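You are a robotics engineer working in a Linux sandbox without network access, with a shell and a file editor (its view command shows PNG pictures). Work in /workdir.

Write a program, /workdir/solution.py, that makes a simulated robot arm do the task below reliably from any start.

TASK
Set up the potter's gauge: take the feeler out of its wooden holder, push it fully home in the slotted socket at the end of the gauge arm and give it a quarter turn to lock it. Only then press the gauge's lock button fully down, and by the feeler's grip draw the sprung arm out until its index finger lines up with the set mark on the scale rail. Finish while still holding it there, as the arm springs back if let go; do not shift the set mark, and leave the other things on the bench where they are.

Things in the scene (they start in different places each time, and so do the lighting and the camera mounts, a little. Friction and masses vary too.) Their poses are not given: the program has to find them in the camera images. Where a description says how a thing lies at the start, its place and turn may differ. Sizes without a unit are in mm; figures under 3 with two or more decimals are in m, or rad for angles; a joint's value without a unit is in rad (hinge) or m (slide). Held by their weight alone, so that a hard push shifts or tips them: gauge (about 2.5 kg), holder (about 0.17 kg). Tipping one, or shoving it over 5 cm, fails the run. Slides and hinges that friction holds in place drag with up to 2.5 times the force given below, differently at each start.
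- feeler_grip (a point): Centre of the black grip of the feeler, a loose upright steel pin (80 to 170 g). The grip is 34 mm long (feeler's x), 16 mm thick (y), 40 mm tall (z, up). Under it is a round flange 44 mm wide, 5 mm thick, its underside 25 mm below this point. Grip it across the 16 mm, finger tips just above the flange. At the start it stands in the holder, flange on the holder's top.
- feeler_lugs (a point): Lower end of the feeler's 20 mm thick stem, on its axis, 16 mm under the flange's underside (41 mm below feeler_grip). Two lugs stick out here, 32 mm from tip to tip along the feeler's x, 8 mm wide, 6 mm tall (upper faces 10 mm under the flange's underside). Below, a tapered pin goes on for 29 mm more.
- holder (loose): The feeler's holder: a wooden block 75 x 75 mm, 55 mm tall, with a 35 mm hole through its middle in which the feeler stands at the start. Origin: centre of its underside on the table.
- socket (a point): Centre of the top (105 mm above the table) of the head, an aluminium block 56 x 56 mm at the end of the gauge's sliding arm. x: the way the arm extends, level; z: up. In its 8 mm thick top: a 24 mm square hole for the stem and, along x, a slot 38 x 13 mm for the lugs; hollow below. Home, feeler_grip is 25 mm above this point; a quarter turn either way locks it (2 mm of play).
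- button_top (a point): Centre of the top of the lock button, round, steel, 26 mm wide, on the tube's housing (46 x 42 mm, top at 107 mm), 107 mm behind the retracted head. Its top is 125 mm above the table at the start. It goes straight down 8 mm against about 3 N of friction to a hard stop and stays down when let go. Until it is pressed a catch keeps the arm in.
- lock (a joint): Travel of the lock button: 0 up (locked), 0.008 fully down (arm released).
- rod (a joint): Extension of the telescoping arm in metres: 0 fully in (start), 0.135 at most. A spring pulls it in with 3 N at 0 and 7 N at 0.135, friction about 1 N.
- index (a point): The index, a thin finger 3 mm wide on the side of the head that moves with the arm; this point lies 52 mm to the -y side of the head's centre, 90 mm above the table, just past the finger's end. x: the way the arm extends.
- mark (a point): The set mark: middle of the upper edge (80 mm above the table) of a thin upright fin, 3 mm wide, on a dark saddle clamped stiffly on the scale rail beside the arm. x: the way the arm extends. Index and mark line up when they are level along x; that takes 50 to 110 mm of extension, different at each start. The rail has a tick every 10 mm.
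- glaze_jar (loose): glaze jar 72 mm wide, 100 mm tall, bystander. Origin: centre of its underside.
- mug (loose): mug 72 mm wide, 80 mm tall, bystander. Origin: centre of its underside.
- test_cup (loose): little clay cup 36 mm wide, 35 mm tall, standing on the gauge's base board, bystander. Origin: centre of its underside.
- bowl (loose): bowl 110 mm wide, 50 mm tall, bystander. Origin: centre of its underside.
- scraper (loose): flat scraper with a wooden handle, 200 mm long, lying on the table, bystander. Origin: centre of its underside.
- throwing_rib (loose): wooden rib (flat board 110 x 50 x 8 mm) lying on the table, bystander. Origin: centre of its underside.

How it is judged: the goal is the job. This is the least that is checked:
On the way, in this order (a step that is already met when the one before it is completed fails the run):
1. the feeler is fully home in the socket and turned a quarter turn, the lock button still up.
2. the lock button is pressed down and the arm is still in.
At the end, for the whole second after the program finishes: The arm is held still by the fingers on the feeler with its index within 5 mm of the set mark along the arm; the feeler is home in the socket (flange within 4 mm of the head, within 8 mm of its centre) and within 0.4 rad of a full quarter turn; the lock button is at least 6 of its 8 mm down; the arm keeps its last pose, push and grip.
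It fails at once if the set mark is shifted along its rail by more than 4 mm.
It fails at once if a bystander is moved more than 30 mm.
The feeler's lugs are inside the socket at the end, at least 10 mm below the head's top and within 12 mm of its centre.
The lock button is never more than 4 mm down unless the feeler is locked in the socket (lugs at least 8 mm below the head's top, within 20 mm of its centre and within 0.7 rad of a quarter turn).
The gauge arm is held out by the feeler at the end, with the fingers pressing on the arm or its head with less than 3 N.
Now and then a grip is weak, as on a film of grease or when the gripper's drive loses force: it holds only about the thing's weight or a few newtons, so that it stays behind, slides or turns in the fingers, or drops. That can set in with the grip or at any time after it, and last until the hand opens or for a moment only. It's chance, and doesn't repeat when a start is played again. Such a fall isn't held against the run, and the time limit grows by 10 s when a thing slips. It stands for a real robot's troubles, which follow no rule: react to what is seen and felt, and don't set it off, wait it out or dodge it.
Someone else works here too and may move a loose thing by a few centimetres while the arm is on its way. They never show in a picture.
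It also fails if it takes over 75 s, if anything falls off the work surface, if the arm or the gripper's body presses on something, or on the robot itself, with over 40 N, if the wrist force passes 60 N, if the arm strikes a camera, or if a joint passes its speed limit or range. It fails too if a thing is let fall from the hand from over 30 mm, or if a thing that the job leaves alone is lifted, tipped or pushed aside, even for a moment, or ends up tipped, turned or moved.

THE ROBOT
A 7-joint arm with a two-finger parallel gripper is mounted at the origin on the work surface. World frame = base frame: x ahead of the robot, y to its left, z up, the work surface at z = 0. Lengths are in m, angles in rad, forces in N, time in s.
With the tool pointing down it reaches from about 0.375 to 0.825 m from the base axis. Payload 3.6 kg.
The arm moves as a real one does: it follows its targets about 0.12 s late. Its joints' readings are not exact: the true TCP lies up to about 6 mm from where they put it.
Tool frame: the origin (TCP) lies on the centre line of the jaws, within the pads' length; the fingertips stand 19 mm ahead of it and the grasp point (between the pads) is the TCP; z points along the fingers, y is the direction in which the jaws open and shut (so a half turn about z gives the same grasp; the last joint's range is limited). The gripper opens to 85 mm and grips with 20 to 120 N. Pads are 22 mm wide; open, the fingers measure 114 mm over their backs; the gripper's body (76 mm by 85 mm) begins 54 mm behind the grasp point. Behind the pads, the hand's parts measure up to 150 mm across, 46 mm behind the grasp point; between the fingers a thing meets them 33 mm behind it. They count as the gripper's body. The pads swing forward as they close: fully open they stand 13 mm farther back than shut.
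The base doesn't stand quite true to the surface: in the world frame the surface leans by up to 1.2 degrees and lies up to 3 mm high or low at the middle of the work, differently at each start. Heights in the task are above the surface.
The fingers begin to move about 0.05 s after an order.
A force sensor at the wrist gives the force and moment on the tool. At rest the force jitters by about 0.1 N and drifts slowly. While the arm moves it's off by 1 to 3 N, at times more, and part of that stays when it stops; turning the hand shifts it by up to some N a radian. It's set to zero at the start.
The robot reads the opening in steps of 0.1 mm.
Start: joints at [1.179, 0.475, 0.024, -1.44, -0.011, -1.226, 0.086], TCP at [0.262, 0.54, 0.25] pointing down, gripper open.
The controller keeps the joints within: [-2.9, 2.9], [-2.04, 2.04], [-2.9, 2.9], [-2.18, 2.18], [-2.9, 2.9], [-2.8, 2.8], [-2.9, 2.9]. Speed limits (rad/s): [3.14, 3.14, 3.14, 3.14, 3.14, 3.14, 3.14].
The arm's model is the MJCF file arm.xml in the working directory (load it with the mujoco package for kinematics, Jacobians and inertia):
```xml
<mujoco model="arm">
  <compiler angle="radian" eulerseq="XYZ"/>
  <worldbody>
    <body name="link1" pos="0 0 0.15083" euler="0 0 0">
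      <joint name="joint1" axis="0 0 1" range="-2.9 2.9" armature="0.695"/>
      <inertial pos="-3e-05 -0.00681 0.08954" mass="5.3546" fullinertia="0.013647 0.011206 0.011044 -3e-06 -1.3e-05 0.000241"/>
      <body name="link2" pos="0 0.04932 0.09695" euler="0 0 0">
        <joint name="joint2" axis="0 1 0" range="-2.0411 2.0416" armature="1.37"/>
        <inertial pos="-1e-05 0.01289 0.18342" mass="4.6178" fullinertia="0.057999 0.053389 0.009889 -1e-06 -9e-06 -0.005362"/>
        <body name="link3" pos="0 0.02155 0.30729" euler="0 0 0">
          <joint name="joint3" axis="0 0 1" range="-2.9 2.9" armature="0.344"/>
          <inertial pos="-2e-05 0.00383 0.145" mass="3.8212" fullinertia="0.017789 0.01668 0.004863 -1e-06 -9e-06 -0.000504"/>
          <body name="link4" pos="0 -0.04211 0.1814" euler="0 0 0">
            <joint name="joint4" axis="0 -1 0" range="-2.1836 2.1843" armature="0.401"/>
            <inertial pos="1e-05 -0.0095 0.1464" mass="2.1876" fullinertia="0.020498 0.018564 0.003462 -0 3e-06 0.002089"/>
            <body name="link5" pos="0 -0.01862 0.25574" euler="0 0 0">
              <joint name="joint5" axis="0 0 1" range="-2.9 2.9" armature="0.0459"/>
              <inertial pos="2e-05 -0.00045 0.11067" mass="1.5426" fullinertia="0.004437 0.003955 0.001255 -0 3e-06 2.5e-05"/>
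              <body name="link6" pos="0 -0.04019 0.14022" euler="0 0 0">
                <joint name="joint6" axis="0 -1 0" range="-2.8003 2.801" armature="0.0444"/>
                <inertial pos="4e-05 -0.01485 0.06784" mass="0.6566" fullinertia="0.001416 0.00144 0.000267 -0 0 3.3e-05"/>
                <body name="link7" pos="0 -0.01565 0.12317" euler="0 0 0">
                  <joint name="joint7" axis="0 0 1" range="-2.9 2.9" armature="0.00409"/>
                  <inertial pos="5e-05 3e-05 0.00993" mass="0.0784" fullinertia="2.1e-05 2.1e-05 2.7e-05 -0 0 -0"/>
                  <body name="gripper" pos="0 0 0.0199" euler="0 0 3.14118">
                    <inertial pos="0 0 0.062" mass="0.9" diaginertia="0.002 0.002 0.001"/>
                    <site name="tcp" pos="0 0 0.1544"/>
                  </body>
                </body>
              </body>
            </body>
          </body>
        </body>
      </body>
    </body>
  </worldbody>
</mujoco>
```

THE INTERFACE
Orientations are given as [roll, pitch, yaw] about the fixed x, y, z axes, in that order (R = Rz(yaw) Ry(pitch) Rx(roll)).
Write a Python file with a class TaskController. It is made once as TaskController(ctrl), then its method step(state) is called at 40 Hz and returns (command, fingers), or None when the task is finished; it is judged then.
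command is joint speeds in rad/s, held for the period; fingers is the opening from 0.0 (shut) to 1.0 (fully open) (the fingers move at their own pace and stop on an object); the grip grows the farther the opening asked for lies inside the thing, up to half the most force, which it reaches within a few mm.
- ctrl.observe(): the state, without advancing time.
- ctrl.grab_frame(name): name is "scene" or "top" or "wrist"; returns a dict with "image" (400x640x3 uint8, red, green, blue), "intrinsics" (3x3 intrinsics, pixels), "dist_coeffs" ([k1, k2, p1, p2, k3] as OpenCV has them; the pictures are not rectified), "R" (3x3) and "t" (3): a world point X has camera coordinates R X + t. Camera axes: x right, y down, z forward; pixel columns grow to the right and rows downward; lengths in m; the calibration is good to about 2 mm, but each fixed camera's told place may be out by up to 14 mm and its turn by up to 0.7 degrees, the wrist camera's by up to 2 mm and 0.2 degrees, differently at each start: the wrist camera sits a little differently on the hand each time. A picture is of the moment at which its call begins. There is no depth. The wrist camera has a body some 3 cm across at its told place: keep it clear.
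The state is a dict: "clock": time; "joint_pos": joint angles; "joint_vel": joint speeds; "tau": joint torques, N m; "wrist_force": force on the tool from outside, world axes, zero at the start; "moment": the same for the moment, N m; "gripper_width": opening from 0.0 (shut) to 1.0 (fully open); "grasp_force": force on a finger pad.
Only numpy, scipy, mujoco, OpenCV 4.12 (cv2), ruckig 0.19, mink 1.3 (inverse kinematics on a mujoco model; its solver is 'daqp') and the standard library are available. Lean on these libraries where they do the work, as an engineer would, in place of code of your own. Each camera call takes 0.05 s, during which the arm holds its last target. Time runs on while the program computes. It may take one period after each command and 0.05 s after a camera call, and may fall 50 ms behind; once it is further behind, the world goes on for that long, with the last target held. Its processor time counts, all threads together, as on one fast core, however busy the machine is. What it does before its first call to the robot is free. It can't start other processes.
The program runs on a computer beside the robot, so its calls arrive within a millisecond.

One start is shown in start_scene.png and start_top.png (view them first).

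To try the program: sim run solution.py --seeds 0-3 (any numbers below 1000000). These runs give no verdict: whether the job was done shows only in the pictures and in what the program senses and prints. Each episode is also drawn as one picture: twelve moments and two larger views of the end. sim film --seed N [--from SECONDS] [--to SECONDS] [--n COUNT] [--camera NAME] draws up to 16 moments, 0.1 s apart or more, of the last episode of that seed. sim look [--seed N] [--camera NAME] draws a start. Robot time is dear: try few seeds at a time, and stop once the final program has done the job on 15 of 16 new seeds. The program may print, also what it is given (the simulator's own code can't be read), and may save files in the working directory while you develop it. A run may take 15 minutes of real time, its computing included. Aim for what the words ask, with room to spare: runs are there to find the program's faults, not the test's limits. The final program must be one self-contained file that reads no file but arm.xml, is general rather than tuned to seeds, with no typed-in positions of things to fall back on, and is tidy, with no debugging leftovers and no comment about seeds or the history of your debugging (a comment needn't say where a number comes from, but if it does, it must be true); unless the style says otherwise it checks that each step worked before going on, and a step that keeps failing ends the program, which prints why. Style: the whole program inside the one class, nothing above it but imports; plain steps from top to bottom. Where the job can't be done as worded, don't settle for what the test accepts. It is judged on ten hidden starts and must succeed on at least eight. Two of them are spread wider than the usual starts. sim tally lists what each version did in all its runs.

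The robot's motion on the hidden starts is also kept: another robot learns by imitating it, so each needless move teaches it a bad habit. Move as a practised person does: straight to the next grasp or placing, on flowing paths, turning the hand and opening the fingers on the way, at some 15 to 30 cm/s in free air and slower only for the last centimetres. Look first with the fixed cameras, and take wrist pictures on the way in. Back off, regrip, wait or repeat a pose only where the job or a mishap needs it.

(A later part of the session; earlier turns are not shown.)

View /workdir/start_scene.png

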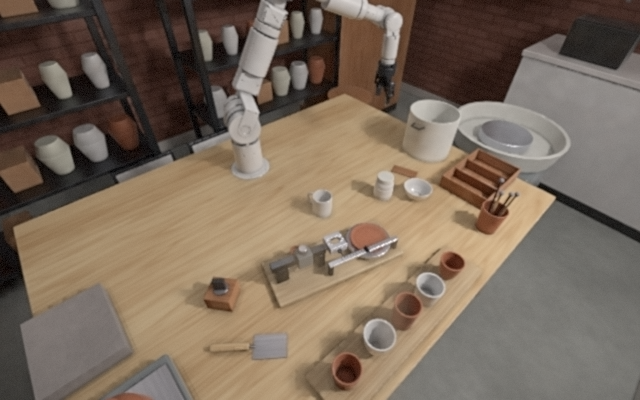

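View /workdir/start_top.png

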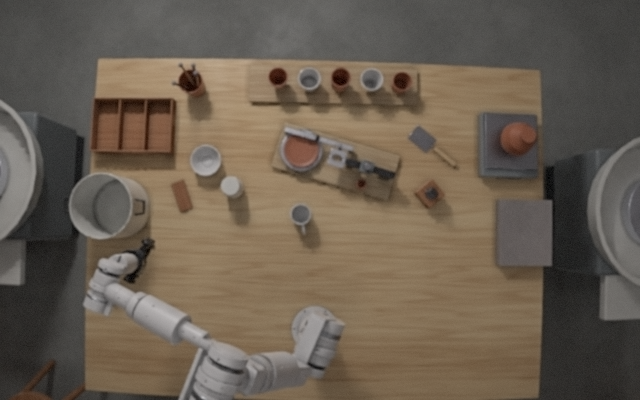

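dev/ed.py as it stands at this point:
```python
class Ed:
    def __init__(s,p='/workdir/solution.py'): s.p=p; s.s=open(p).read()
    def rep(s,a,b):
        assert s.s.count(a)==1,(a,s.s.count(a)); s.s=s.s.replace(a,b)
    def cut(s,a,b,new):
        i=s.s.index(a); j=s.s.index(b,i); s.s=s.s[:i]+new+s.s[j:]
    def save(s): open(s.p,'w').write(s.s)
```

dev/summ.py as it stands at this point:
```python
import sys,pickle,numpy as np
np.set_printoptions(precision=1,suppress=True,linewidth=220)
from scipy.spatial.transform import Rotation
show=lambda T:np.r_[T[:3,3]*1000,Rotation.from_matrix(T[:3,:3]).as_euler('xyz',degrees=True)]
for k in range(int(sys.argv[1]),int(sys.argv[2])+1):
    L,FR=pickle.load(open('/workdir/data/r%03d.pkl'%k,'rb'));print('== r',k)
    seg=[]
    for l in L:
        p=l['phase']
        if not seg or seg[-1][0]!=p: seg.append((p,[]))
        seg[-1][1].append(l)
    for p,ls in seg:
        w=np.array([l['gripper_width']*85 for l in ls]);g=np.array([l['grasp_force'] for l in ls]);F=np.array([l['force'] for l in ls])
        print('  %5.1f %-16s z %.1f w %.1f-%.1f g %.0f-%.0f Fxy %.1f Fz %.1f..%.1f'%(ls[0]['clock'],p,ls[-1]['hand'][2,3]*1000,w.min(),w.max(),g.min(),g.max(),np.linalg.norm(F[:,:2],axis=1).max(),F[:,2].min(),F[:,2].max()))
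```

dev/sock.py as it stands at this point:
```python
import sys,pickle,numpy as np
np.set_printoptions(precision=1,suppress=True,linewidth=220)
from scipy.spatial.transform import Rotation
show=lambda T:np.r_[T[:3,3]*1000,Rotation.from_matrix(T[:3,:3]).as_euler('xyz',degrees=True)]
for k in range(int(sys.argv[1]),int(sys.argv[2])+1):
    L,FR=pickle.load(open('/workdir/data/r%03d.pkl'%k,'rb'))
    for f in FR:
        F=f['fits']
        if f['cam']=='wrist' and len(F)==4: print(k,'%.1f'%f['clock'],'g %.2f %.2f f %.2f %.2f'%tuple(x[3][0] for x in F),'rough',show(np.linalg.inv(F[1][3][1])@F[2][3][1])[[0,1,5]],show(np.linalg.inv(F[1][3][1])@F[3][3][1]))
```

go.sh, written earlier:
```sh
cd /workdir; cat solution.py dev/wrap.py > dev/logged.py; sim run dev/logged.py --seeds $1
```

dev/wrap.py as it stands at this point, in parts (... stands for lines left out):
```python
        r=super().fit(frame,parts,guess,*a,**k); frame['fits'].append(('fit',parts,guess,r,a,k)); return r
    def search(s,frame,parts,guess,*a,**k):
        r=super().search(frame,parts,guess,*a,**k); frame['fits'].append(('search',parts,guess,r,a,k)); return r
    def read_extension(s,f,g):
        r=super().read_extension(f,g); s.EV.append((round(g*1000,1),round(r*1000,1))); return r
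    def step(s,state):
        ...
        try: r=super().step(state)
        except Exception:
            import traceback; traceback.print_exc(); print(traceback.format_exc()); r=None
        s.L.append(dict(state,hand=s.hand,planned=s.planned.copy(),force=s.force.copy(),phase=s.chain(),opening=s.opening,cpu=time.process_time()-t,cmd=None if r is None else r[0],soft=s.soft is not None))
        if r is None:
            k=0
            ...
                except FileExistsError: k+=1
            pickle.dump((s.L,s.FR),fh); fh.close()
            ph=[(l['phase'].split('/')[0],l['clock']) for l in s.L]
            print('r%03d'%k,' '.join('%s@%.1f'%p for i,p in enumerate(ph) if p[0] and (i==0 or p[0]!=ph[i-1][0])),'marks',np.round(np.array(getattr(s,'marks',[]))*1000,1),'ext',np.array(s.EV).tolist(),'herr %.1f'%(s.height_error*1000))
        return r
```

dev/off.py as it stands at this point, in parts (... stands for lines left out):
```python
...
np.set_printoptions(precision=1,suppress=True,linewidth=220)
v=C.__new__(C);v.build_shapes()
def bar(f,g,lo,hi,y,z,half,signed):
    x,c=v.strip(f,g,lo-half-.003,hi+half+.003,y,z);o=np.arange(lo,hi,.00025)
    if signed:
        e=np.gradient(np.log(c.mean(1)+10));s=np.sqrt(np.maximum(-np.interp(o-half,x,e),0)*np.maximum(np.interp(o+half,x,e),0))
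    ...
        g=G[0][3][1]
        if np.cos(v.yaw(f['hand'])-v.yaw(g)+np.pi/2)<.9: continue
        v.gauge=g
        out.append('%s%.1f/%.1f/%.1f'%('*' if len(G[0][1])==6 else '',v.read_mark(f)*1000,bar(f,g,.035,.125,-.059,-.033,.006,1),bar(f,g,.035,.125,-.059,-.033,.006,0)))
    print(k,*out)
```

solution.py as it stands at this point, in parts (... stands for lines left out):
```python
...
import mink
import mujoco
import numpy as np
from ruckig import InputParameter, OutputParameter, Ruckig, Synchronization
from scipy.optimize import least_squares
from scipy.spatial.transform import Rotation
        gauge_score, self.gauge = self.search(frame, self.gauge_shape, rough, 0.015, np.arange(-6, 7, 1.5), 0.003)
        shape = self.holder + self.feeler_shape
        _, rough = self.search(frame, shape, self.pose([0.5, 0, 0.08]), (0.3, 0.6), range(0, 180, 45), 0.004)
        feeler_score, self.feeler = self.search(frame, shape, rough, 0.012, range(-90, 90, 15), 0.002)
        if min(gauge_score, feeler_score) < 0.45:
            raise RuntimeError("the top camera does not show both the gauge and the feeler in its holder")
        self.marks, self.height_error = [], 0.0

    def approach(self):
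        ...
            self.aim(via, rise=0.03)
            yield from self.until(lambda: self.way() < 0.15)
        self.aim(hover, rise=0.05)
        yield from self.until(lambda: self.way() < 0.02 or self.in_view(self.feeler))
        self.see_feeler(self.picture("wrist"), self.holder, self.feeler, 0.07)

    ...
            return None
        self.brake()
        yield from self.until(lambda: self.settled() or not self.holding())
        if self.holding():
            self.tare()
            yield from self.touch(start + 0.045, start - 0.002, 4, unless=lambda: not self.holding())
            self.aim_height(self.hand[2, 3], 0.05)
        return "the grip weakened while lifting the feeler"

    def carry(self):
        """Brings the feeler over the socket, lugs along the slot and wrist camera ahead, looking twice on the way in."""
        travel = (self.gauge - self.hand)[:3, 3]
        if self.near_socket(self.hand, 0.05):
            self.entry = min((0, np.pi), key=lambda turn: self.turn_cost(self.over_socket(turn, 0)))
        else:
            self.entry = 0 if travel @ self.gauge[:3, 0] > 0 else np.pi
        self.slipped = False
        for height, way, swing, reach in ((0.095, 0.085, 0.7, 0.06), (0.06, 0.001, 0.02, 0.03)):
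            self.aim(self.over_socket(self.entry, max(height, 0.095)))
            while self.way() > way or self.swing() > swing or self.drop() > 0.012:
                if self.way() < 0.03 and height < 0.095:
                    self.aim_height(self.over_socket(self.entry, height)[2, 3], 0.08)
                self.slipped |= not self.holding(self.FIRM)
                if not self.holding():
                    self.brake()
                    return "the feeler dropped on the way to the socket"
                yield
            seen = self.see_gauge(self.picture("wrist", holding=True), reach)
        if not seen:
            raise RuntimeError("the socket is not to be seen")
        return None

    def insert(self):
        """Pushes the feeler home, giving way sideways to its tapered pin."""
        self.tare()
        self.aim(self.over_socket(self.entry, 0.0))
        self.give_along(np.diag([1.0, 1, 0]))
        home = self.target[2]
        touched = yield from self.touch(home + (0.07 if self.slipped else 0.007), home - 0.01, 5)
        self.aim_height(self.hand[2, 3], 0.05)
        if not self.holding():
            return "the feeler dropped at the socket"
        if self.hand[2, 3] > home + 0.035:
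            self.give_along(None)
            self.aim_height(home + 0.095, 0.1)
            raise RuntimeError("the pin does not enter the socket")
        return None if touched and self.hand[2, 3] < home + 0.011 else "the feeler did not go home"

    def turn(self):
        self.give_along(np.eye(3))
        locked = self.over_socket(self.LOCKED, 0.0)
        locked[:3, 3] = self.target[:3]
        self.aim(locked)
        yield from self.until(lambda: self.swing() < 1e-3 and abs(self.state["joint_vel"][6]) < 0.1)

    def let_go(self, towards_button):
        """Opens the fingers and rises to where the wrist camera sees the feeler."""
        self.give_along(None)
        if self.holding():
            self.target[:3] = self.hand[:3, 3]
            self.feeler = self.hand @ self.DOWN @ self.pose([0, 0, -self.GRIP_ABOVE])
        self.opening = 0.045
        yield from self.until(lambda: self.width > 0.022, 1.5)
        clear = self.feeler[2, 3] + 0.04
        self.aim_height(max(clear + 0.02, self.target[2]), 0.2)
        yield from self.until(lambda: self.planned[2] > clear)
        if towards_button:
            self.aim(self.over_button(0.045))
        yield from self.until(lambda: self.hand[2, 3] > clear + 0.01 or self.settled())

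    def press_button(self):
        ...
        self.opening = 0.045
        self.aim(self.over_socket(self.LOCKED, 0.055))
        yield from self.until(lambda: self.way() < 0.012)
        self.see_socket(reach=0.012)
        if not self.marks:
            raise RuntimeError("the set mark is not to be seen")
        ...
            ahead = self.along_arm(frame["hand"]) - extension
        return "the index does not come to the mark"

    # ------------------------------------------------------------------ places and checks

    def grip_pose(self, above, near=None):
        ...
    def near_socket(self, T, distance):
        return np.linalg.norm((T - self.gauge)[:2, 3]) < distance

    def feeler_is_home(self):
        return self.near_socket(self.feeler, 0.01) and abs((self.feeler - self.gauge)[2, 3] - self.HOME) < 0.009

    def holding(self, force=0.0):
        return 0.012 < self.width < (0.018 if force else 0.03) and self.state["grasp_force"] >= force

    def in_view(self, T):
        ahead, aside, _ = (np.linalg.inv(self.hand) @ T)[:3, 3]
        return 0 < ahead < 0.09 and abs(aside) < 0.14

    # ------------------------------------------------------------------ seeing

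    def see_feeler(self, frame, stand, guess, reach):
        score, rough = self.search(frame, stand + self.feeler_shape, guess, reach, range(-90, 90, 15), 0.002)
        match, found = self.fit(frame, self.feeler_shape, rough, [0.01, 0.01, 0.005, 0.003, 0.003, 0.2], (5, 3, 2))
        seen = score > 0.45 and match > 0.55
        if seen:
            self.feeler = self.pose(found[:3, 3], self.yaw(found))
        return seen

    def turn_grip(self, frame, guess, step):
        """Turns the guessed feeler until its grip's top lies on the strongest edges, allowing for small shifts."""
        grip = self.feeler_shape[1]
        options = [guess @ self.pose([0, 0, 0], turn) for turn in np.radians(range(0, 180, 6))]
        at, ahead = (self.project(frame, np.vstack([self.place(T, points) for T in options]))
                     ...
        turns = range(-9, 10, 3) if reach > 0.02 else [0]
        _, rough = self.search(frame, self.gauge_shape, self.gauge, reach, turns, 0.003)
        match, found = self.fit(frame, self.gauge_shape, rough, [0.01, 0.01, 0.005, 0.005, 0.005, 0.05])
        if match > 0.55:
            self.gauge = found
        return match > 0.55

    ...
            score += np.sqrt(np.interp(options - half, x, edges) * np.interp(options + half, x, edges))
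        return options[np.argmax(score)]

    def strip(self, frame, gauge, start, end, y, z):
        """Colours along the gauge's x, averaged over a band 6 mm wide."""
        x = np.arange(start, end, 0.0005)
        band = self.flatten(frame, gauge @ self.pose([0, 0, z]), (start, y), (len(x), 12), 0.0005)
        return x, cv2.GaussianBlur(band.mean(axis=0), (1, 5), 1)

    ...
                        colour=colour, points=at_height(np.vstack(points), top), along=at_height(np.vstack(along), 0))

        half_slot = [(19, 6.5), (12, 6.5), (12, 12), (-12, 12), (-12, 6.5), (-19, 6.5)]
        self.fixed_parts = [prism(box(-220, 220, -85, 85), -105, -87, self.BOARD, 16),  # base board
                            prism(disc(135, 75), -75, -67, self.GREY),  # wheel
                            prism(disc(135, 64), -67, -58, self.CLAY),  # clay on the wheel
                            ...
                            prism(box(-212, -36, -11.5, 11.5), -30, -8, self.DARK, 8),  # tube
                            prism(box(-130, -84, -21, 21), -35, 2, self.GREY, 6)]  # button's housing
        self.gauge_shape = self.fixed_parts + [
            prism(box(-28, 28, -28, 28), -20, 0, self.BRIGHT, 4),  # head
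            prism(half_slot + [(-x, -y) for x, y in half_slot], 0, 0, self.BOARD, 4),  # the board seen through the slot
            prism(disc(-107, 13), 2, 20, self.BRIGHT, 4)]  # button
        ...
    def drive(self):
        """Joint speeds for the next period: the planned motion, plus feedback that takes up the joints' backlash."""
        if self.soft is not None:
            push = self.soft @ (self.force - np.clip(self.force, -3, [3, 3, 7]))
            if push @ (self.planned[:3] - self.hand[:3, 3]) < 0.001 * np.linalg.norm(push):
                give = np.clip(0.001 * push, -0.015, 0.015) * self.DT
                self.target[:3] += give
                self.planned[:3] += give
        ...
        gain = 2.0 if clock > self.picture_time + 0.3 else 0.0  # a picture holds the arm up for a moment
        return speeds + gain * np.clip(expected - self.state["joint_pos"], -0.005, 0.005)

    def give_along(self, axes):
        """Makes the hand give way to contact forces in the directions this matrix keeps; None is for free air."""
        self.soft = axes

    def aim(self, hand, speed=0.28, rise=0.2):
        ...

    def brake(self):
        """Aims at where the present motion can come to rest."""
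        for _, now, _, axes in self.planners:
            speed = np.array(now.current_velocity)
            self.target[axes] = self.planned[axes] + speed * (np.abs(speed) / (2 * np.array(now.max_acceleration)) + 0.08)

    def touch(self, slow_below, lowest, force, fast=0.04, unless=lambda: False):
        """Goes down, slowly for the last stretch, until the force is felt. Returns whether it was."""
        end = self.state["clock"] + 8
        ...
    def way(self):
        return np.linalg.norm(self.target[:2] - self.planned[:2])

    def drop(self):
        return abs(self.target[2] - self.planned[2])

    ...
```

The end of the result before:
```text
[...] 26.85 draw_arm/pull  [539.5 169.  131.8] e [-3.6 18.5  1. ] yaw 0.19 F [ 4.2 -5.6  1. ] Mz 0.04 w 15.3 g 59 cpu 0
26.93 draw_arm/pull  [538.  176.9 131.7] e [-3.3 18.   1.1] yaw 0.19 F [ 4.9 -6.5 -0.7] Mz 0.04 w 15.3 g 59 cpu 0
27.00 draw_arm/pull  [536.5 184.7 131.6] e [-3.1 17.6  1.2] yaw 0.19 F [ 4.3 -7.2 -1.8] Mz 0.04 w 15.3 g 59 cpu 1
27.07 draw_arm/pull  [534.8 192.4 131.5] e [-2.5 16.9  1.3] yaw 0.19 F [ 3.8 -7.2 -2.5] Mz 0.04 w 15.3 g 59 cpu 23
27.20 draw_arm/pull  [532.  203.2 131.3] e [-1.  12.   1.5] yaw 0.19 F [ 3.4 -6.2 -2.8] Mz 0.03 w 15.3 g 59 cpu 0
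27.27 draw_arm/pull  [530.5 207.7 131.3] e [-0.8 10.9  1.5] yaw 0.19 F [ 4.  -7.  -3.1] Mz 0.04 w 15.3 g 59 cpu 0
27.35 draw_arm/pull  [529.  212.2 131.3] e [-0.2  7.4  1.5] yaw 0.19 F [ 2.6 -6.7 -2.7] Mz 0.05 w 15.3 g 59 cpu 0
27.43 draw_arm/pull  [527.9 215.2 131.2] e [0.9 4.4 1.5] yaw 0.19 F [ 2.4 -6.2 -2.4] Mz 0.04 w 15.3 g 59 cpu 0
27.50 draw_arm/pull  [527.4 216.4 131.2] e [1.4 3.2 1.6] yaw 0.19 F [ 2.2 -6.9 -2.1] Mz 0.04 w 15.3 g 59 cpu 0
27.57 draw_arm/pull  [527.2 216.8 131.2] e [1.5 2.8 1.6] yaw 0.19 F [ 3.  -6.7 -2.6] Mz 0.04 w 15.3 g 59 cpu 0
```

```bash
cd /workdir; python - <<'E'
import sys;sys.path.insert(0,'/workdir/dev')
from ed import Ed
e=Ed()
e.rep("from ruckig import InputParameter, OutputParameter, Ruckig, Synchronization","from ruckig import ControlInterface, InputParameter, OutputParameter, Ruckig, Synchronization, Trajectory")
e.rep('''        feeler_score, self.feeler = self.search(frame, shape, rough, 0.012, range(-90, 90, 15), 0.002)
''','''        feeler_score, rough = self.search(frame, shape, rough, 0.012, range(0, 180, 45), 0.002)
        self.feeler = self.turn_grip(frame, rough, 0.3)
''')
e.rep("self.marks, self.height_error = [], 0.0","self.mark, self.height_error = None, 0.0")
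e.cut("        yield from self.until(lambda: self.way() < 0.02 or self.in_view","    def carry(",'''        yield from self.until(lambda: self.way() < 0.04 or self.in_view(self.feeler))
        if self.in_view(self.feeler):
            self.see_feeler(self.picture("wrist"), self.holder, self.feeler, 0.07)

    def lock_feeler(self):
        """Takes the feeler where it stands, seats and turns it, lets go and looks whether it is locked."""
        yield from self.line_up()
        if self.feeler_is_locked():
            return None
        trouble = yield from self.close_on(self.grip_pose(0.0))
        if not trouble and not self.feeler_is_home():
            trouble = (yield from self.lift()) or (yield from self.carry()) or (yield from self.insert())
        if not trouble:
            yield from self.turn()
        yield from self.let_go(towards_button=not trouble)
        if not trouble and self.see_socket() and self.feeler_is_locked():
            return None
        return trouble or "the feeler does not look locked"

    def line_up(self):
        """Comes down over the feeler and looks at it. Looks again if it has moved, and from higher if it is not seen."""
        self.opening = 0.055
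        above, reach = 0.06, 0.06
        for _ in range(4):
            self.aim(self.grip_pose(above), rise=0.1)
            yield from self.until(lambda: self.off_target() < 0.02 and self.swing() < 0.25 and self.drop() < 0.015)
            before = self.feeler
            if self.near_socket(before, 0.03):
                seen = self.see_socket()
            else:
                seen = self.see_feeler(self.picture("wrist"), self.holder, before, reach)
            moved = np.linalg.norm((self.feeler - before)[:2, 3]) > 0.012
            if seen and not moved and above < 0.1:
                return
            above, reach = (0.06, 0.06) if seen or moved else (0.13, 0.12)
        yield from self.until(self.settled)
        raise RuntimeError("the feeler is not standing where it can be taken")

    def close_on(self, grip):
        """Lowers the open fingers either side of the grip, once they are in line with it, and closes them."""
        self.aim(grip)
        self.aim_height(grip[2, 3] + 0.038, 0.09)
        yield from self.until(lambda: self.off_target() < 0.008 and self.swing() < 0.15)
        self.tare()
        self.aim_height(grip[2, 3], 0.09)
        yield from self.until(lambda: self.force[2] > 8 or self.hand[2, 3] < grip[2, 3] + 0.005)
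        if self.force[2] > 8:
            self.aim_height(self.hand[2, 3] + 0.02, 0.2)
            return "the fingers met something on the way down"
        self.opening = 0.0
        yield from self.until(lambda: self.state["grasp_force"] > self.FIRM or self.width < 0.01, 1.0)
        yield from self.pause(0.05)
        return None if self.holding(self.FIRM) else "the grip is not firm"

    def lift(self):
        """Draws the feeler straight up until it is clear. If the grip weakens, leaves it standing or sets it back."""
        start = self.hand[2, 3]
        self.aim_height(0.23, 0.2)
        yield from self.until(lambda: self.planned[2] > max(0.175, start + 0.06) or not self.holding(self.FIRM))
        if self.holding(self.FIRM):
            return None
        self.brake()
        if self.hand[2, 3] > start + 0.008:
            yield from self.until(lambda: self.settled() or not self.holding())
            self.tare()
            yield from self.touch(start + 0.045, start - 0.002, 4, unless=lambda: not self.holding())
            self.aim_height(self.hand[2, 3], 0.05)
        return "the grip weakened while lifting the feeler"

''')
e.cut("    def carry(","    def let_go(",'''    def carry(self):
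        """Brings the feeler over the socket, lugs along the slot and wrist camera ahead, looking twice on the way in."""
        if self.near_socket(self.hand, 0.05):
            self.entry = min((0, np.pi), key=lambda turn: self.turn_cost(self.over_socket(turn, 0)))
        else:
            self.entry = 0 if self.along_arm(self.hand) < 0 else np.pi
        self.slipped = False
        self.aim(self.over_socket(self.entry, 0.095))
        if (yield from self.hold_until(lambda: self.way() < 0.085 and self.swing() < 0.7)):
            self.see_gauge(self.picture("wrist", holding=True), 0.06)
            self.aim(self.over_socket(self.entry, 0.095))
        if (yield from self.hold_until(lambda: self.way() < 0.025)):
            self.aim_height(self.over_socket(self.entry, 0.06)[2, 3], 0.08)
        for _ in range(3):
            if not (yield from self.hold_until(lambda: self.off_target() < 0.005 and self.swing() < 0.02 and self.drop() < 0.012)):
                self.brake()
                if self.near_socket(self.hand, 0.03):
                    self.feeler = self.gauge @ self.pose([0, 0, self.HOME], self.entry)
                return "the feeler dropped on the way to the socket"
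            before = self.gauge
            if self.see_gauge(self.picture("wrist", holding=True), 0.04) and self.near_socket(before, 0.008):
                return None
            self.aim(self.over_socket(self.entry, 0.07))
        raise RuntimeError("the socket is not to be seen")

    def hold_until(self, done):
        """Goes on while the feeler is in the fingers, noting any weakness of the grip. Returns whether it still is."""
        end = self.state["clock"] + 6
        while self.holding() and not done() and self.state["clock"] < end:
            self.slipped |= not self.holding(self.FIRM)
            yield
        return self.holding()

    def insert(self):
        """Pushes the feeler home, giving way sideways to its tapered pin; slowly all the way if it may have slid."""
        self.tare()
        self.aim(self.over_socket(self.entry, 0.0))
        self.give_along(np.diag([1.0, 1, 0]))
        home = self.target[2]
        touched = yield from self.touch(home + (0.07 if self.slipped else 0.007), home - 0.01, 5, unless=lambda: not self.holding())
        self.aim_height(self.hand[2, 3], 0.05)
        self.feeler = self.gauge @ self.pose([0, 0, self.HOME], self.entry)
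        if not self.holding():
            return "the feeler dropped at the socket"
        if self.hand[2, 3] > home + 0.038:
            raise RuntimeError("the feeler's pin does not enter the socket")
        return None if touched and self.hand[2, 3] < home + 0.011 else "the feeler stopped short of home"

    def turn(self):
        self.give_along(np.eye(3))
        locked = self.over_socket(self.LOCKED, 0.0)
        locked[:3, 3] = self.target[:3]
        self.aim(locked)
        yield from self.until(lambda: self.swing() < 1e-3 and abs(self.state["joint_vel"][6]) < 0.15)
        self.feeler = self.gauge @ self.pose([0, 0, self.HOME], self.LOCKED)

''')
e.rep('''        if self.holding():
            self.target[:3] = self.hand[:3, 3]
            self.feeler = self.hand @ self.DOWN @ self.pose([0, 0, -self.GRIP_ABOVE])
''','''        if self.holding():
            self.target[:2] = self.hand[:2, 3]
''')
e.rep('''        clear = self.feeler[2, 3] + 0.04
''','''        clear = self.feeler[2, 3] + 0.044
''')
e.rep("self.aim_height(max(clear + 0.02, self.target[2]), 0.2)","self.aim_height(max(clear + 0.016, self.target[2]), 0.2)")
e.rep("self.hand[2, 3] > clear + 0.01 or","self.hand[2, 3] > clear + 0.004 or")
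e.cut("        self.see_socket(reach=0.012)","    # ------------------------------------------------------------------ places",'''        self.see_gauge(self.picture("wrist"), 0.012)
        if self.mark is None:
            raise RuntimeError("the set mark is not to be seen")
        grip = self.over_socket(self.LOCKED, self.height_error)
        trouble = (yield from self.close_on(grip)) or (yield from self.pull())
        if trouble and self.holding():
            self.give_along(self.soft)
            self.slide_by(self.along_arm(grip) - self.along_arm(self.hand))
            yield from self.until(self.settled)
        if trouble:
            yield from self.let_go(towards_button=False)
        if trouble == "the arm is still locked":
            yield from self.insist("press the lock button", self.press_button)
        return trouble

    def pull(self):
        """Draws the arm out, reads the index against the mark just short of it, and again at rest until they line up.

        Once the stem has taken up its play the hand leans on the feeler, or the spring could drag the gauge along.
        """
        along = self.gauge[:3, 0]
        across = np.eye(3) - np.outer(along, along)
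        self.slide_by(self.mark + self.PLAY - self.along_arm(self.hand))
        last_firm = self.state["clock"]
        for look in range(6):
            end = self.state["clock"] + 3
            while self.state["clock"] < end:
                left = abs(self.along_arm(self.goal) - self.along_arm(self.hand))
                if left < 0.035 if look == 0 else left < 0.0012 and self.settled(0.01):
                    break
                if self.holding(self.FEEBLE):
                    last_firm = self.state["clock"]
                if self.state["clock"] > last_firm + 0.6 or not self.holding(1.0):
                    return "the grip weakened while drawing the arm"
                if self.force @ along < -16:
                    return "the arm is still locked"
                self.give_along(across, lean=(9, 16) if self.along_arm(self.hand) > 0.01 else (-3, 7))
                yield
            frame = self.picture("wrist", holding=True)
            gap = self.read_gap(frame)
            if look > 0 and abs(gap) < 0.002:
                return None if self.holding(self.FEEBLE) else "the grip is too weak to hold the arm"
            self.slide_by(gap)
        return "the index does not come to the mark"

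    def slide_by(self, distance):
        """Aims at this distance along the gauge's arm from where the hand is, following the arm's slope."""
        along = self.gauge[:3, 0]
        step = along * (self.along_arm(self.hand) + distance - self.along_arm(self.goal))
        self.aim(self.pose(step) @ self.goal, speed=0.1, rise=0.1 * abs(along[2]) + 0.0002)

''')
e.cut("    def feeler_is_home(","    def holding(",'''    def feeler_is_home(self):
        return self.near_socket(self.feeler, 0.01) and abs((self.feeler - self.gauge)[2, 3] - self.HOME) < 0.011

    def feeler_is_locked(self):
        return self.feeler_is_home() and abs(np.cos(self.yaw(self.feeler) - self.yaw(self.gauge))) < 0.2

''')
e.rep('''        ahead, aside, _ = (np.linalg.inv(self.hand) @ T)[:3, 3]
        return 0 < ahead < 0.09 and abs(aside) < 0.14''','''        """Whether the wrist camera sees this place clear of the fingers."""
        ahead, aside, _ = (np.linalg.inv(self.hand) @ T)[:3, 3]
        return abs(aside) < 0.15 and (-0.02 if abs(aside) > 0.09 else 0.01) < ahead < 0.09''')
e.cut("    def see_feeler(","    def turn_grip(",'''    def see_feeler(self, frame, stand, guess, reach):
        """Finds the standing feeler. If only its rough place shows, keeps that and returns False."""
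        score, rough = self.search(frame, stand + self.feeler_shape, guess, reach, range(0, 180, 45), 0.002)
        if score < 0.45:
            return False
        rough = self.turn_grip(frame, rough, 1.5)
        match, found = self.fit(frame, self.feeler_shape, rough, [0.01, 0.01, 0.004, 0.002, 0.002, 0.2], (5, 3, 2))
        self.feeler = self.pose(found[:3, 3], self.yaw(found)) if match > 0.5 else self.pose(rough[:3, 3], self.yaw(self.feeler))
        return match > 0.5

''')
e.cut("        if match > 0.55:\n            self.gauge","    def strip(",'''        if match < 0.5:
            return False
        self.gauge = found
        if np.cos(self.yaw(frame["hand"]) - self.yaw(found) - self.LOCKED) > 0.9:
            self.mark = self.read_mark(frame, 0.04, 0.12)
        return True

    def see_socket(self):
        """Finds the gauge and the feeler standing in its socket in one wrist picture."""
        frame = self.picture("wrist")
        self.see_gauge(frame, 0.02)
        return self.see_feeler(frame, self.head_top, self.gauge @ self.pose([0, 0, self.HOME]), 0.012)

    def read_mark(self, frame, start, end):
        """The middle of the saddle: a stretch of the rail 12 mm long that is darker than both its sides."""
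        x, colours = self.strip(frame, start - 0.013, end + 0.013, -0.059, -0.033)
        darkness = np.convolve(np.log(colours.mean(axis=1) + 10), np.r_[np.ones(12), -np.ones(24), np.ones(12)], "valid")
        return x[np.argmax(darkness)] + 23.5 * 0.0005

    def read_gap(self, frame):
        """How far the mark lies beyond the index, which is placed by the sides of the head and of its own block."""
        options = self.along_arm(frame["hand"]) + np.arange(-0.016, 0.006, 0.00025)
        score = np.zeros(len(options))
        for y, z, half in ((-0.027, 0.0, 0.028), (-0.039, -0.011, 0.006)):
            x, colours = self.strip(frame, options[0] - 0.032, options[-1] + 0.032, y, z)
            edges = np.linalg.norm(np.gradient(colours, axis=0), axis=1)
            score += np.sqrt(np.interp(options - half, x, edges) * np.interp(options + half, x, edges))
        return self.read_mark(frame, self.mark - 0.01, self.mark + 0.03) - options[np.argmax(score)]

''')
e.rep("def strip(self, frame, gauge, start","def strip(self, frame, start");e.rep("self.flatten(frame, gauge @","self.flatten(frame, self.gauge @")
e.cut("        self.fixed_parts = [","            prism(box(-28",'''        self.gauge_shape = [
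            prism(box(-220, 220, -85, 85), -105, -87, self.BOARD, 16),  # base board
            prism(disc(135, 75), -75, -67, self.GREY),  # wheel
            prism(disc(135, 64), -67, -58, self.CLAY),  # clay on the wheel
            prism(box(-45, 205, -60, -45), -41, -35, self.BRIGHT, 8),  # scale rail
            prism(box(-212, -36, -11.5, 11.5), -30, -8, self.DARK, 8),  # tube
            prism(box(-130, -84, -21, 21), -35, 2, self.GREY, 6),  # button's housing
''')
e.rep("np.clip(self.force, -3, [3, 3, 7])","np.clip(self.force, [-3, -3, self.lean[0]], [3, 3, self.lean[1]])")
e.rep("< 0.001 * np.linalg.norm(push)","< 0.0015 * np.linalg.norm(push)")
e.rep("np.clip(0.001 * push","np.clip(0.0008 * push")
e.rep('''    def give_along(self, axes):
        """Makes the hand give way to contact forces in the directions this matrix keeps; None is for free air."""
        self.soft = axes''','''    def give_along(self, axes, lean=(-3, 7)):
        """Makes the hand give way to forces in the directions this matrix keeps; None is for free air.

        lean is the range in which the downward push is held.
        """
        self.soft, self.lean = axes, lean''')
e.cut("        for _, now, _, axes in self.planners:","    def touch(",'''        for planner, now, _, axes in self.planners:
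            stop = Trajectory(len(axes))
            now.control_interface = ControlInterface.Velocity
            planner.calculate(now, stop)
            now.control_interface = ControlInterface.Position
            self.target[axes] = stop.at_time(stop.duration)[0]

''')
e.rep('''    def drop(self):''','''    def off_target(self):
        """Like way, but the hand itself must have got there too."""
        return max(self.way(), np.linalg.norm(self.target[:2] - self.hand[:2, 3]))

    def drop(self):''')
e.save()
w=Ed('/workdir/dev/wrap.py')
w.cut("    def read_extension","    def step(","    def read_gap(s,f):\n        r=super().read_gap(f); s.EV.append((round(s.along_arm(f['hand'])*1000,1),round((s.read_mark(f,s.mark-.01,s.mark+.03)-s.mark)*1000,1),round(r*1000,1))); return r\n")
w.rep("'marks',np.round(np.array(getattr(s,'marks',[]))*1000,1),'ext'","'mark',round((s.mark or 0)*1000,1),'hand,slid,gap'")
w.rep("        s.L.append(","        if np.abs(s.force).max()>42: print('HIGH FORCE'); r=None\n        s.L.append(")
w.save()
E
python - <<'E'
import re
s=open('/workdir/dev/off.py').read().replace("v.strip(f,g,","v.strip(f,").replace("v.read_mark(f)","v.read_mark(f,.04,.12)").replace("%s%.1f/%.1f/%.1f'","%s%.1f/%.1f'").replace(",bar(f,g,.035,.125,-.059,-.033,.006,0)","")
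exec(s)
E
sh dev/go.sh 40-41 | grep -v -e printed -e drawn;sh dev/go.sh 30-30 | grep -v -e printed -e drawn; sh dev/go.sh 3-4 | grep -v -e printed -e drawn; python dev/summ.py 33 37; python dev/sock.py 33 37
```

```text
1 70.3/70.5 67.3/71.5 *71.3/71.0
2 98.8/99.5 98.3/100.5 *99.3/100.0
3 86.3/87.0 86.3/86.5 *86.8/87.0
5 86.3/87.0 86.3/85.5 *86.8/87.0
6 53.8/53.5 53.3/53.5 *54.8/54.8
7 108.8/109.5 108.3/108.0 *110.3/111.0
8 68.3/68.5 68.3/68.5 *68.8/69.0
9 86.8/87.0 86.3/86.8 *87.3/87.0 *87.3/87.5
10 70.3/70.5 70.3/70.5 *70.8/70.5 *70.3/70.0
11 86.8/87.0 86.3/86.5 86.3/87.0 *86.8/87.0 *86.8/87.0
12 53.8/53.5 53.8/53.5 53.8/53.5 *54.8/54.5 *55.3/55.0 *55.3/55.0
13 108.8/109.5 108.3/110.5 *105.8/110.5 *109.8/110.5
22 73.8/74.0 73.8/74.0 *74.3/74.5 *74.3/74.5 *74.8/74.5
23 85.3/85.8 85.3/85.5 *85.8/86.0 *86.3/86.5
24 97.8/97.5 97.8/98.0 *98.3/97.5 *98.8/98.3 *100.8/100.3 *105.3/104.5 *108.8/108.0 97.3/97.5 *98.8/98.0 *99.3/98.5 *100.8/100.3
25 79.3/79.5 78.8/79.5 *79.3/79.5 *79.3/79.5
26 93.3/93.5 93.8/93.0 *94.3/94.0 *95.3/95.0
27 56.3/56.0 55.8/56.0 *56.8/56.5 *56.8/57.0
28 91.8/91.5 93.3/89.0 *91.8/91.5 *92.3/92.0
29 104.8/104.3 105.3/104.5 *107.8/107.5 *107.8/107.5
30 85.3/85.5 84.8/85.0 *85.3/85.5 *85.3/85.5
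31 69.3/69.5 69.3/69.5 *69.8/70.0 *69.8/70.0
32 101.8/101.8 101.3/101.5 *102.3/102.0 *114.8/114.5
seed 40: ran (20.67 s, 0.17 s of it while the program computed)
  peaks (forces smoothed over 0.04 s; joint_speed as a share of its limit): {'wrist_N': 20.26, 'joint_speed': 0.57}
    r034 approach@0.0 line_up@3.7 close_on@4.2 lift@5.6 carry@6.2 insert@8.4 turn@10.8 let_go@12.4 press_button@13.1 draw_arm@15.7 mark 90.8 hand,slid,gap [[60.6, -0.7, 33.4], [92.8, -1.7, 1.2]] herr 3.3
seed 41: ran (20.08 s, 0.18 s of it while the program computed)
  peaks (forces smoothed over 0.04 s; joint_speed as a share of its limit): {'wrist_N': 19.28, 'joint_speed': 0.56}
    r033 approach@0.0 line_up@3.4 close_on@3.7 lift@5.3 carry@5.9 insert@8.2 turn@10.2 let_go@11.8 press_button@12.4 draw_arm@15.0 mark 101.3 hand,slid,gap [[71.6, -0.2, 35.9], [106.3, -0.2, 0.7]] herr 1.3
2 run
seed 30: ran (23.82 s, 0.17 s of it while the program computed)
  peaks (forces smoothed over 0.04 s; joint_speed as a share of its limit): {'wrist_N': 21.21, 'joint_speed': 0.55}
    19.6 s: the grip weakened while drawing the arm
    r035 approach@0.0 line_up@3.5 close_on@3.8 lift@5.2 carry@5.8 insert@7.7 turn@9.9 let_go@11.5 press_button@12.1 draw_arm@14.7 mark 97.8 hand,slid,gap [[69.6, 0.8, 35.4], [103.8, -0.7, -0.3]] herr 2.1
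1 run
seed 3: ran (20.02 s, 0.17 s of it while the program computed)
  peaks (forces smoothed over 0.04 s; joint_speed as a share of its limit): {'wrist_N': 17.66, 'joint_speed': 0.55}
    r036 approach@0.0 line_up@3.3 close_on@3.9 lift@5.2 carry@5.8 insert@7.6 turn@9.7 let_go@11.3 press_button@11.9 draw_arm@14.6 mark 54.8 hand,slid,gap [[25.0, 0.3, 36.5], [60.3, 0.3, 1.2]] herr 1.6
seed 4: ran (19.99 s, 0.17 s of it while the program computed)
  peaks (forces smoothed over 0.04 s; joint_speed as a share of its limit): {'wrist_N': 18.59, 'joint_speed': 0.57}
    3.6 s: the grip weakened while lifting the feeler
    r037 approach@0.0 line_up@1.1 close_on@1.8 lift@3.1 let_go@3.2 close_on@3.6 lift@4.9 carry@5.5 insert@7.9 turn@10.3 let_go@11.9 press_button@12.5 draw_arm@14.9 mark 86.3 hand,slid,gap [[57.8, -0.2, 32.7], [89.4, -0.2, 1.6]] herr 4.2
2 run
== r 33
    0.0 approach         z 184.3 w 55.0-85.0 g 0-0 Fxy 3.2 Fz -2.1..2.0
    3.4 line_up          z 170.6 w 55.0-55.0 g 0-0 Fxy 1.3 Fz -0.2..1.7
    3.7 close_on         z 91.3 w 15.2-55.0 g 0-60 Fxy 2.0 Fz -1.2..10.0
    5.3 lift             z 148.3 w 15.2-15.2 g 58-60 Fxy 1.6 Fz -2.2..11.0
    5.9 carry/hold_until z 207.6 w 15.2-15.2 g 58-59 Fxy 2.8 Fz -1.9..1.8
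    8.2 insert/touch     z 134.6 w 15.2-15.2 g 59-59 Fxy 2.2 Fz -1.3..2.1
   10.2 turn             z 134.7 w 15.2-15.2 g 59-61 Fxy 3.4 Fz -0.6..17.5
   11.8 let_go           z 173.8 w 15.2-45.0 g 0-59 Fxy 1.2 Fz -1.2..1.4
   12.4 press_button     z 186.1 w 0.0-45.0 g 0-0 Fxy 2.5 Fz -0.2..2.0
   13.3 press_button/touch z 137.2 w 0.0-0.0 g 0-7 Fxy 2.2 Fz -1.1..7.6
   14.7 press_button     z 140.0 w 0.0-0.0 g 0-10 Fxy 4.0 Fz -2.1..18.8
   15.0 draw_arm         z 188.3 w 0.0-45.0 g 0-0 Fxy 2.0 Fz -2.0..0.1
   15.8 draw_arm/close_on z 132.8 w 15.3-45.0 g 0-60 Fxy 1.7 Fz -0.8..2.4
   16.9 draw_arm/pull    z 126.5 w 15.3-15.9 g 11-63 Fxy 7.9 Fz 1.1..14.3
   18.7                  z 126.5 w 15.3-15.3 g 62-62 Fxy 6.9 Fz 9.2..9.2
== r 34
    0.0 approach         z 183.9 w 55.0-85.0 g 0-0 Fxy 2.3 Fz -1.4..2.2
    3.7 line_up          z 165.1 w 55.0-55.0 g 0-0 Fxy 2.3 Fz -1.4..0.6
    4.2 close_on         z 86.8 w 15.3-55.0 g 0-61 Fxy 2.1 Fz -1.8..7.0
    5.6 lift             z 149.2 w 15.3-15.3 g 59-60 Fxy 1.1 Fz -3.9..7.8
    6.2 carry/hold_until z 215.6 w 15.3-15.3 g 59-59 Fxy 4.2 Fz -3.3..0.7
    8.4 insert/touch     z 132.2 w 15.3-15.3 g 59-60 Fxy 1.9 Fz -1.2..4.9
   10.8 turn             z 133.9 w 15.3-15.3 g 59-61 Fxy 8.2 Fz -2.0..12.8
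   12.4 let_go           z 174.9 w 15.3-45.0 g 0-59 Fxy 6.1 Fz -7.2..1.3
   13.1 press_button     z 182.0 w 0.0-45.0 g 0-0 Fxy 2.3 Fz -0.1..2.1
   13.9 press_button/touch z 136.3 w 0.0-0.0 g 0-6 Fxy 3.6 Fz -1.5..8.5
   15.3 press_button     z 139.4 w 0.0-0.0 g 0-10 Fxy 5.1 Fz -2.8..19.4
   15.7 draw_arm         z 188.6 w 0.0-45.0 g 0-0 Fxy 1.9 Fz -2.1..0.3
   16.4 draw_arm/close_on z 131.6 w 15.3-45.0 g 0-60 Fxy 4.0 Fz -1.8..2.5
   17.6 draw_arm/pull    z 130.3 w 15.3-15.3 g 60-61 Fxy 10.3 Fz 2.8..11.9
   19.3                  z 130.3 w 15.3-15.3 g 61-61 Fxy 8.1 Fz 12.1..12.1
== r 35
    0.0 approach         z 183.8 w 55.0-85.0 g 0-0 Fxy 2.7 Fz -1.4..2.0
    3.5 line_up          z 169.2 w 55.0-55.0 g 0-0 Fxy 1.6 Fz -0.2..0.8
    3.8 close_on         z 82.3 w 15.3-55.0 g 0-61 Fxy 2.6 Fz -0.7..8.3
    5.2 lift             z 150.3 w 15.3-15.3 g 59-61 Fxy 2.7 Fz -3.8..8.2
    5.8 carry/hold_until z 210.4 w 15.3-15.3 g 59-59 Fxy 3.7 Fz -2.4..0.9
    7.7 insert/touch     z 129.2 w 15.3-15.3 g 59-60 Fxy 2.0 Fz -0.8..3.6
    9.9 turn             z 129.9 w 15.3-15.3 g 59-62 Fxy 3.5 Fz -1.2..18.4
   11.5 let_go           z 168.3 w 15.3-45.0 g 0-59 Fxy 1.5 Fz 0.2..2.1
   12.1 press_button     z 185.0 w 0.0-45.0 g 0-0 Fxy 2.8 Fz 0.1..3.1
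   13.0 press_button/touch z 135.5 w -0.0--0.0 g 0-6 Fxy 2.5 Fz -1.6..9.8
   14.4 press_button     z 139.6 w 0.0-0.0 g 0-10 Fxy 5.5 Fz -2.6..19.8
   14.7 draw_arm         z 187.1 w 0.0-45.0 g 0-0 Fxy 1.6 Fz -3.0..0.4
   15.5 draw_arm/close_on z 130.9 w 15.3-45.0 g 0-60 Fxy 2.3 Fz -1.5..3.2
   16.7 draw_arm/pull    z 127.7 w 15.3-15.7 g 21-60 Fxy 9.4 Fz 0.5..4.8
   17.5 draw_arm         z 129.7 w 15.7-15.7 g 19-24 Fxy 8.5 Fz -2.1..6.8
   18.9 draw_arm/let_go  z 173.1 w 15.7-45.0 g 0-21 Fxy 2.2 Fz -1.6..0.8
   19.6 draw_arm/close_on z 131.7 w 15.3-45.0 g 0-60 Fxy 1.4 Fz -1.0..2.8
   20.7 draw_arm/pull    z 130.6 w 15.3-15.3 g 60-61 Fxy 8.6 Fz 2.3..10.8
   22.5                  z 130.6 w 15.3-15.3 g 61-61 Fxy 7.9 Fz 9.4..9.4
== r 36
    0.0 approach         z 183.8 w 55.0-85.0 g 0-0 Fxy 2.4 Fz -2.8..1.6
    3.3 line_up          z 155.5 w 55.0-55.0 g 0-0 Fxy 1.9 Fz -0.8..0.9
    3.9 close_on         z 78.4 w 15.3-55.0 g 0-59 Fxy 1.6 Fz -0.9..2.8
    5.2 lift             z 146.3 w 15.3-15.3 g 58-59 Fxy 1.7 Fz -3.6..3.2
    5.8 carry/hold_until z 212.7 w 15.3-15.3 g 58-58 Fxy 3.5 Fz -3.1..0.1
    7.6 insert/touch     z 132.6 w 15.3-15.3 g 58-59 Fxy 1.6 Fz -0.3..3.1
    9.7 turn             z 132.8 w 15.3-15.3 g 59-60 Fxy 2.4 Fz -0.9..12.3
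   11.3 let_go           z 172.0 w 15.3-45.0 g 0-59 Fxy 1.6 Fz -0.1..1.4
   11.9 press_button     z 180.7 w 0.0-45.0 g 0-0 Fxy 2.0 Fz 0.8..2.4
   12.8 press_button/touch z 134.8 w -0.0--0.0 g 0-7 Fxy 6.2 Fz -1.6..10.8
   14.3 press_button     z 136.8 w 0.0-0.0 g 0-8 Fxy 7.4 Fz -2.3..16.2
   14.6 draw_arm         z 188.2 w 0.0-45.0 g 0-0 Fxy 1.6 Fz -2.4..1.1
   15.4 draw_arm/close_on z 133.2 w 15.2-45.0 g 0-60 Fxy 1.8 Fz -1.0..2.8
   16.5 draw_arm/pull    z 133.4 w 15.2-15.2 g 60-62 Fxy 7.1 Fz 3.4..14.3
   18.7                  z 133.4 w 15.2-15.2 g 61-61 Fxy 7.0 Fz 9.4..9.4
== r 37
    0.0 approach         z 215.2 w 55.0-85.0 g 0-0 Fxy 2.3 Fz -1.2..1.2
    1.1 line_up          z 161.1 w 55.0-55.0 g 0-0 Fxy 1.9 Fz -2.5..2.0
    1.8 close_on         z 80.5 w 15.3-55.0 g 0-60 Fxy 2.4 Fz -0.8..4.6
    3.1 lift             z 80.5 w 15.3-15.3 g 60-60 Fxy 2.3 Fz 4.2..5.1
    3.2 let_go           z 122.0 w 15.6-45.0 g 0-26 Fxy 1.7 Fz -0.6..3.2
    3.6 close_on         z 79.4 w 15.3-55.0 g 0-61 Fxy 2.1 Fz -1.7..6.3
    4.9 lift             z 147.6 w 15.3-15.3 g 60-61 Fxy 1.6 Fz -4.2..5.4
    5.5 carry/hold_until z 210.4 w 15.3-15.3 g 60-60 Fxy 3.1 Fz -3.7..-0.1
    7.9 insert/touch     z 129.8 w 15.3-15.3 g 60-61 Fxy 1.3 Fz -0.6..2.7
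   10.3 turn             z 129.8 w 15.3-15.3 g 60-62 Fxy 2.8 Fz 5.7..13.6
   11.9 let_go           z 173.8 w 15.3-45.0 g 0-60 Fxy 2.1 Fz 0.1..4.8
   12.5 press_button     z 181.9 w 0.0-45.0 g 0-0 Fxy 1.8 Fz 0.3..2.5
   13.4 press_button/touch z 136.7 w 0.0-0.0 g 0-5 Fxy 2.6 Fz -1.4..8.7
   14.6 press_button     z 139.5 w 0.0-0.0 g 0-9 Fxy 4.2 Fz -3.3..17.8
   14.9 draw_arm         z 189.1 w 0.0-45.0 g 0-0 Fxy 2.2 Fz -2.9..0.6
   15.7 draw_arm/close_on z 133.9 w 15.3-45.0 g 0-60 Fxy 2.9 Fz -0.9..1.9
   16.8 draw_arm/pull    z 133.2 w 15.3-15.3 g 59-61 Fxy 8.4 Fz 2.5..12.3
   18.6                  z 133.2 w 15.3-15.3 g 61-61 Fxy 7.1 Fz 12.4..12.4
33 12.4 g 0.83 0.81 f 0.69 0.84 rough [ 2.  2. 90.] [ 1.7 -0.2 28.9  0.8  0.  90. ]
34 13.1 g 0.75 0.74 f 0.68 0.75 rough [ 0. -0. 90.] [-0.4 -1.  28.6 -0.  -0.1 89.7]
35 12.1 g 0.76 0.76 f 0.69 0.78 rough [ 2.  0. 90.] [ 0.2 -0.3 25.8 -0.  -0.1 90.1]
36 11.9 g 0.80 0.66 f 0.68 0.87 rough [ 0.  0. 90.] [ 0.6 -2.6 27.7 -0.2 -0.  90.5]
37 12.5 g 0.84 0.78 f 0.69 0.82 rough [-0.  0. 90.] [-1.  -0.5 29.  -0.  -0.  89.3]
```

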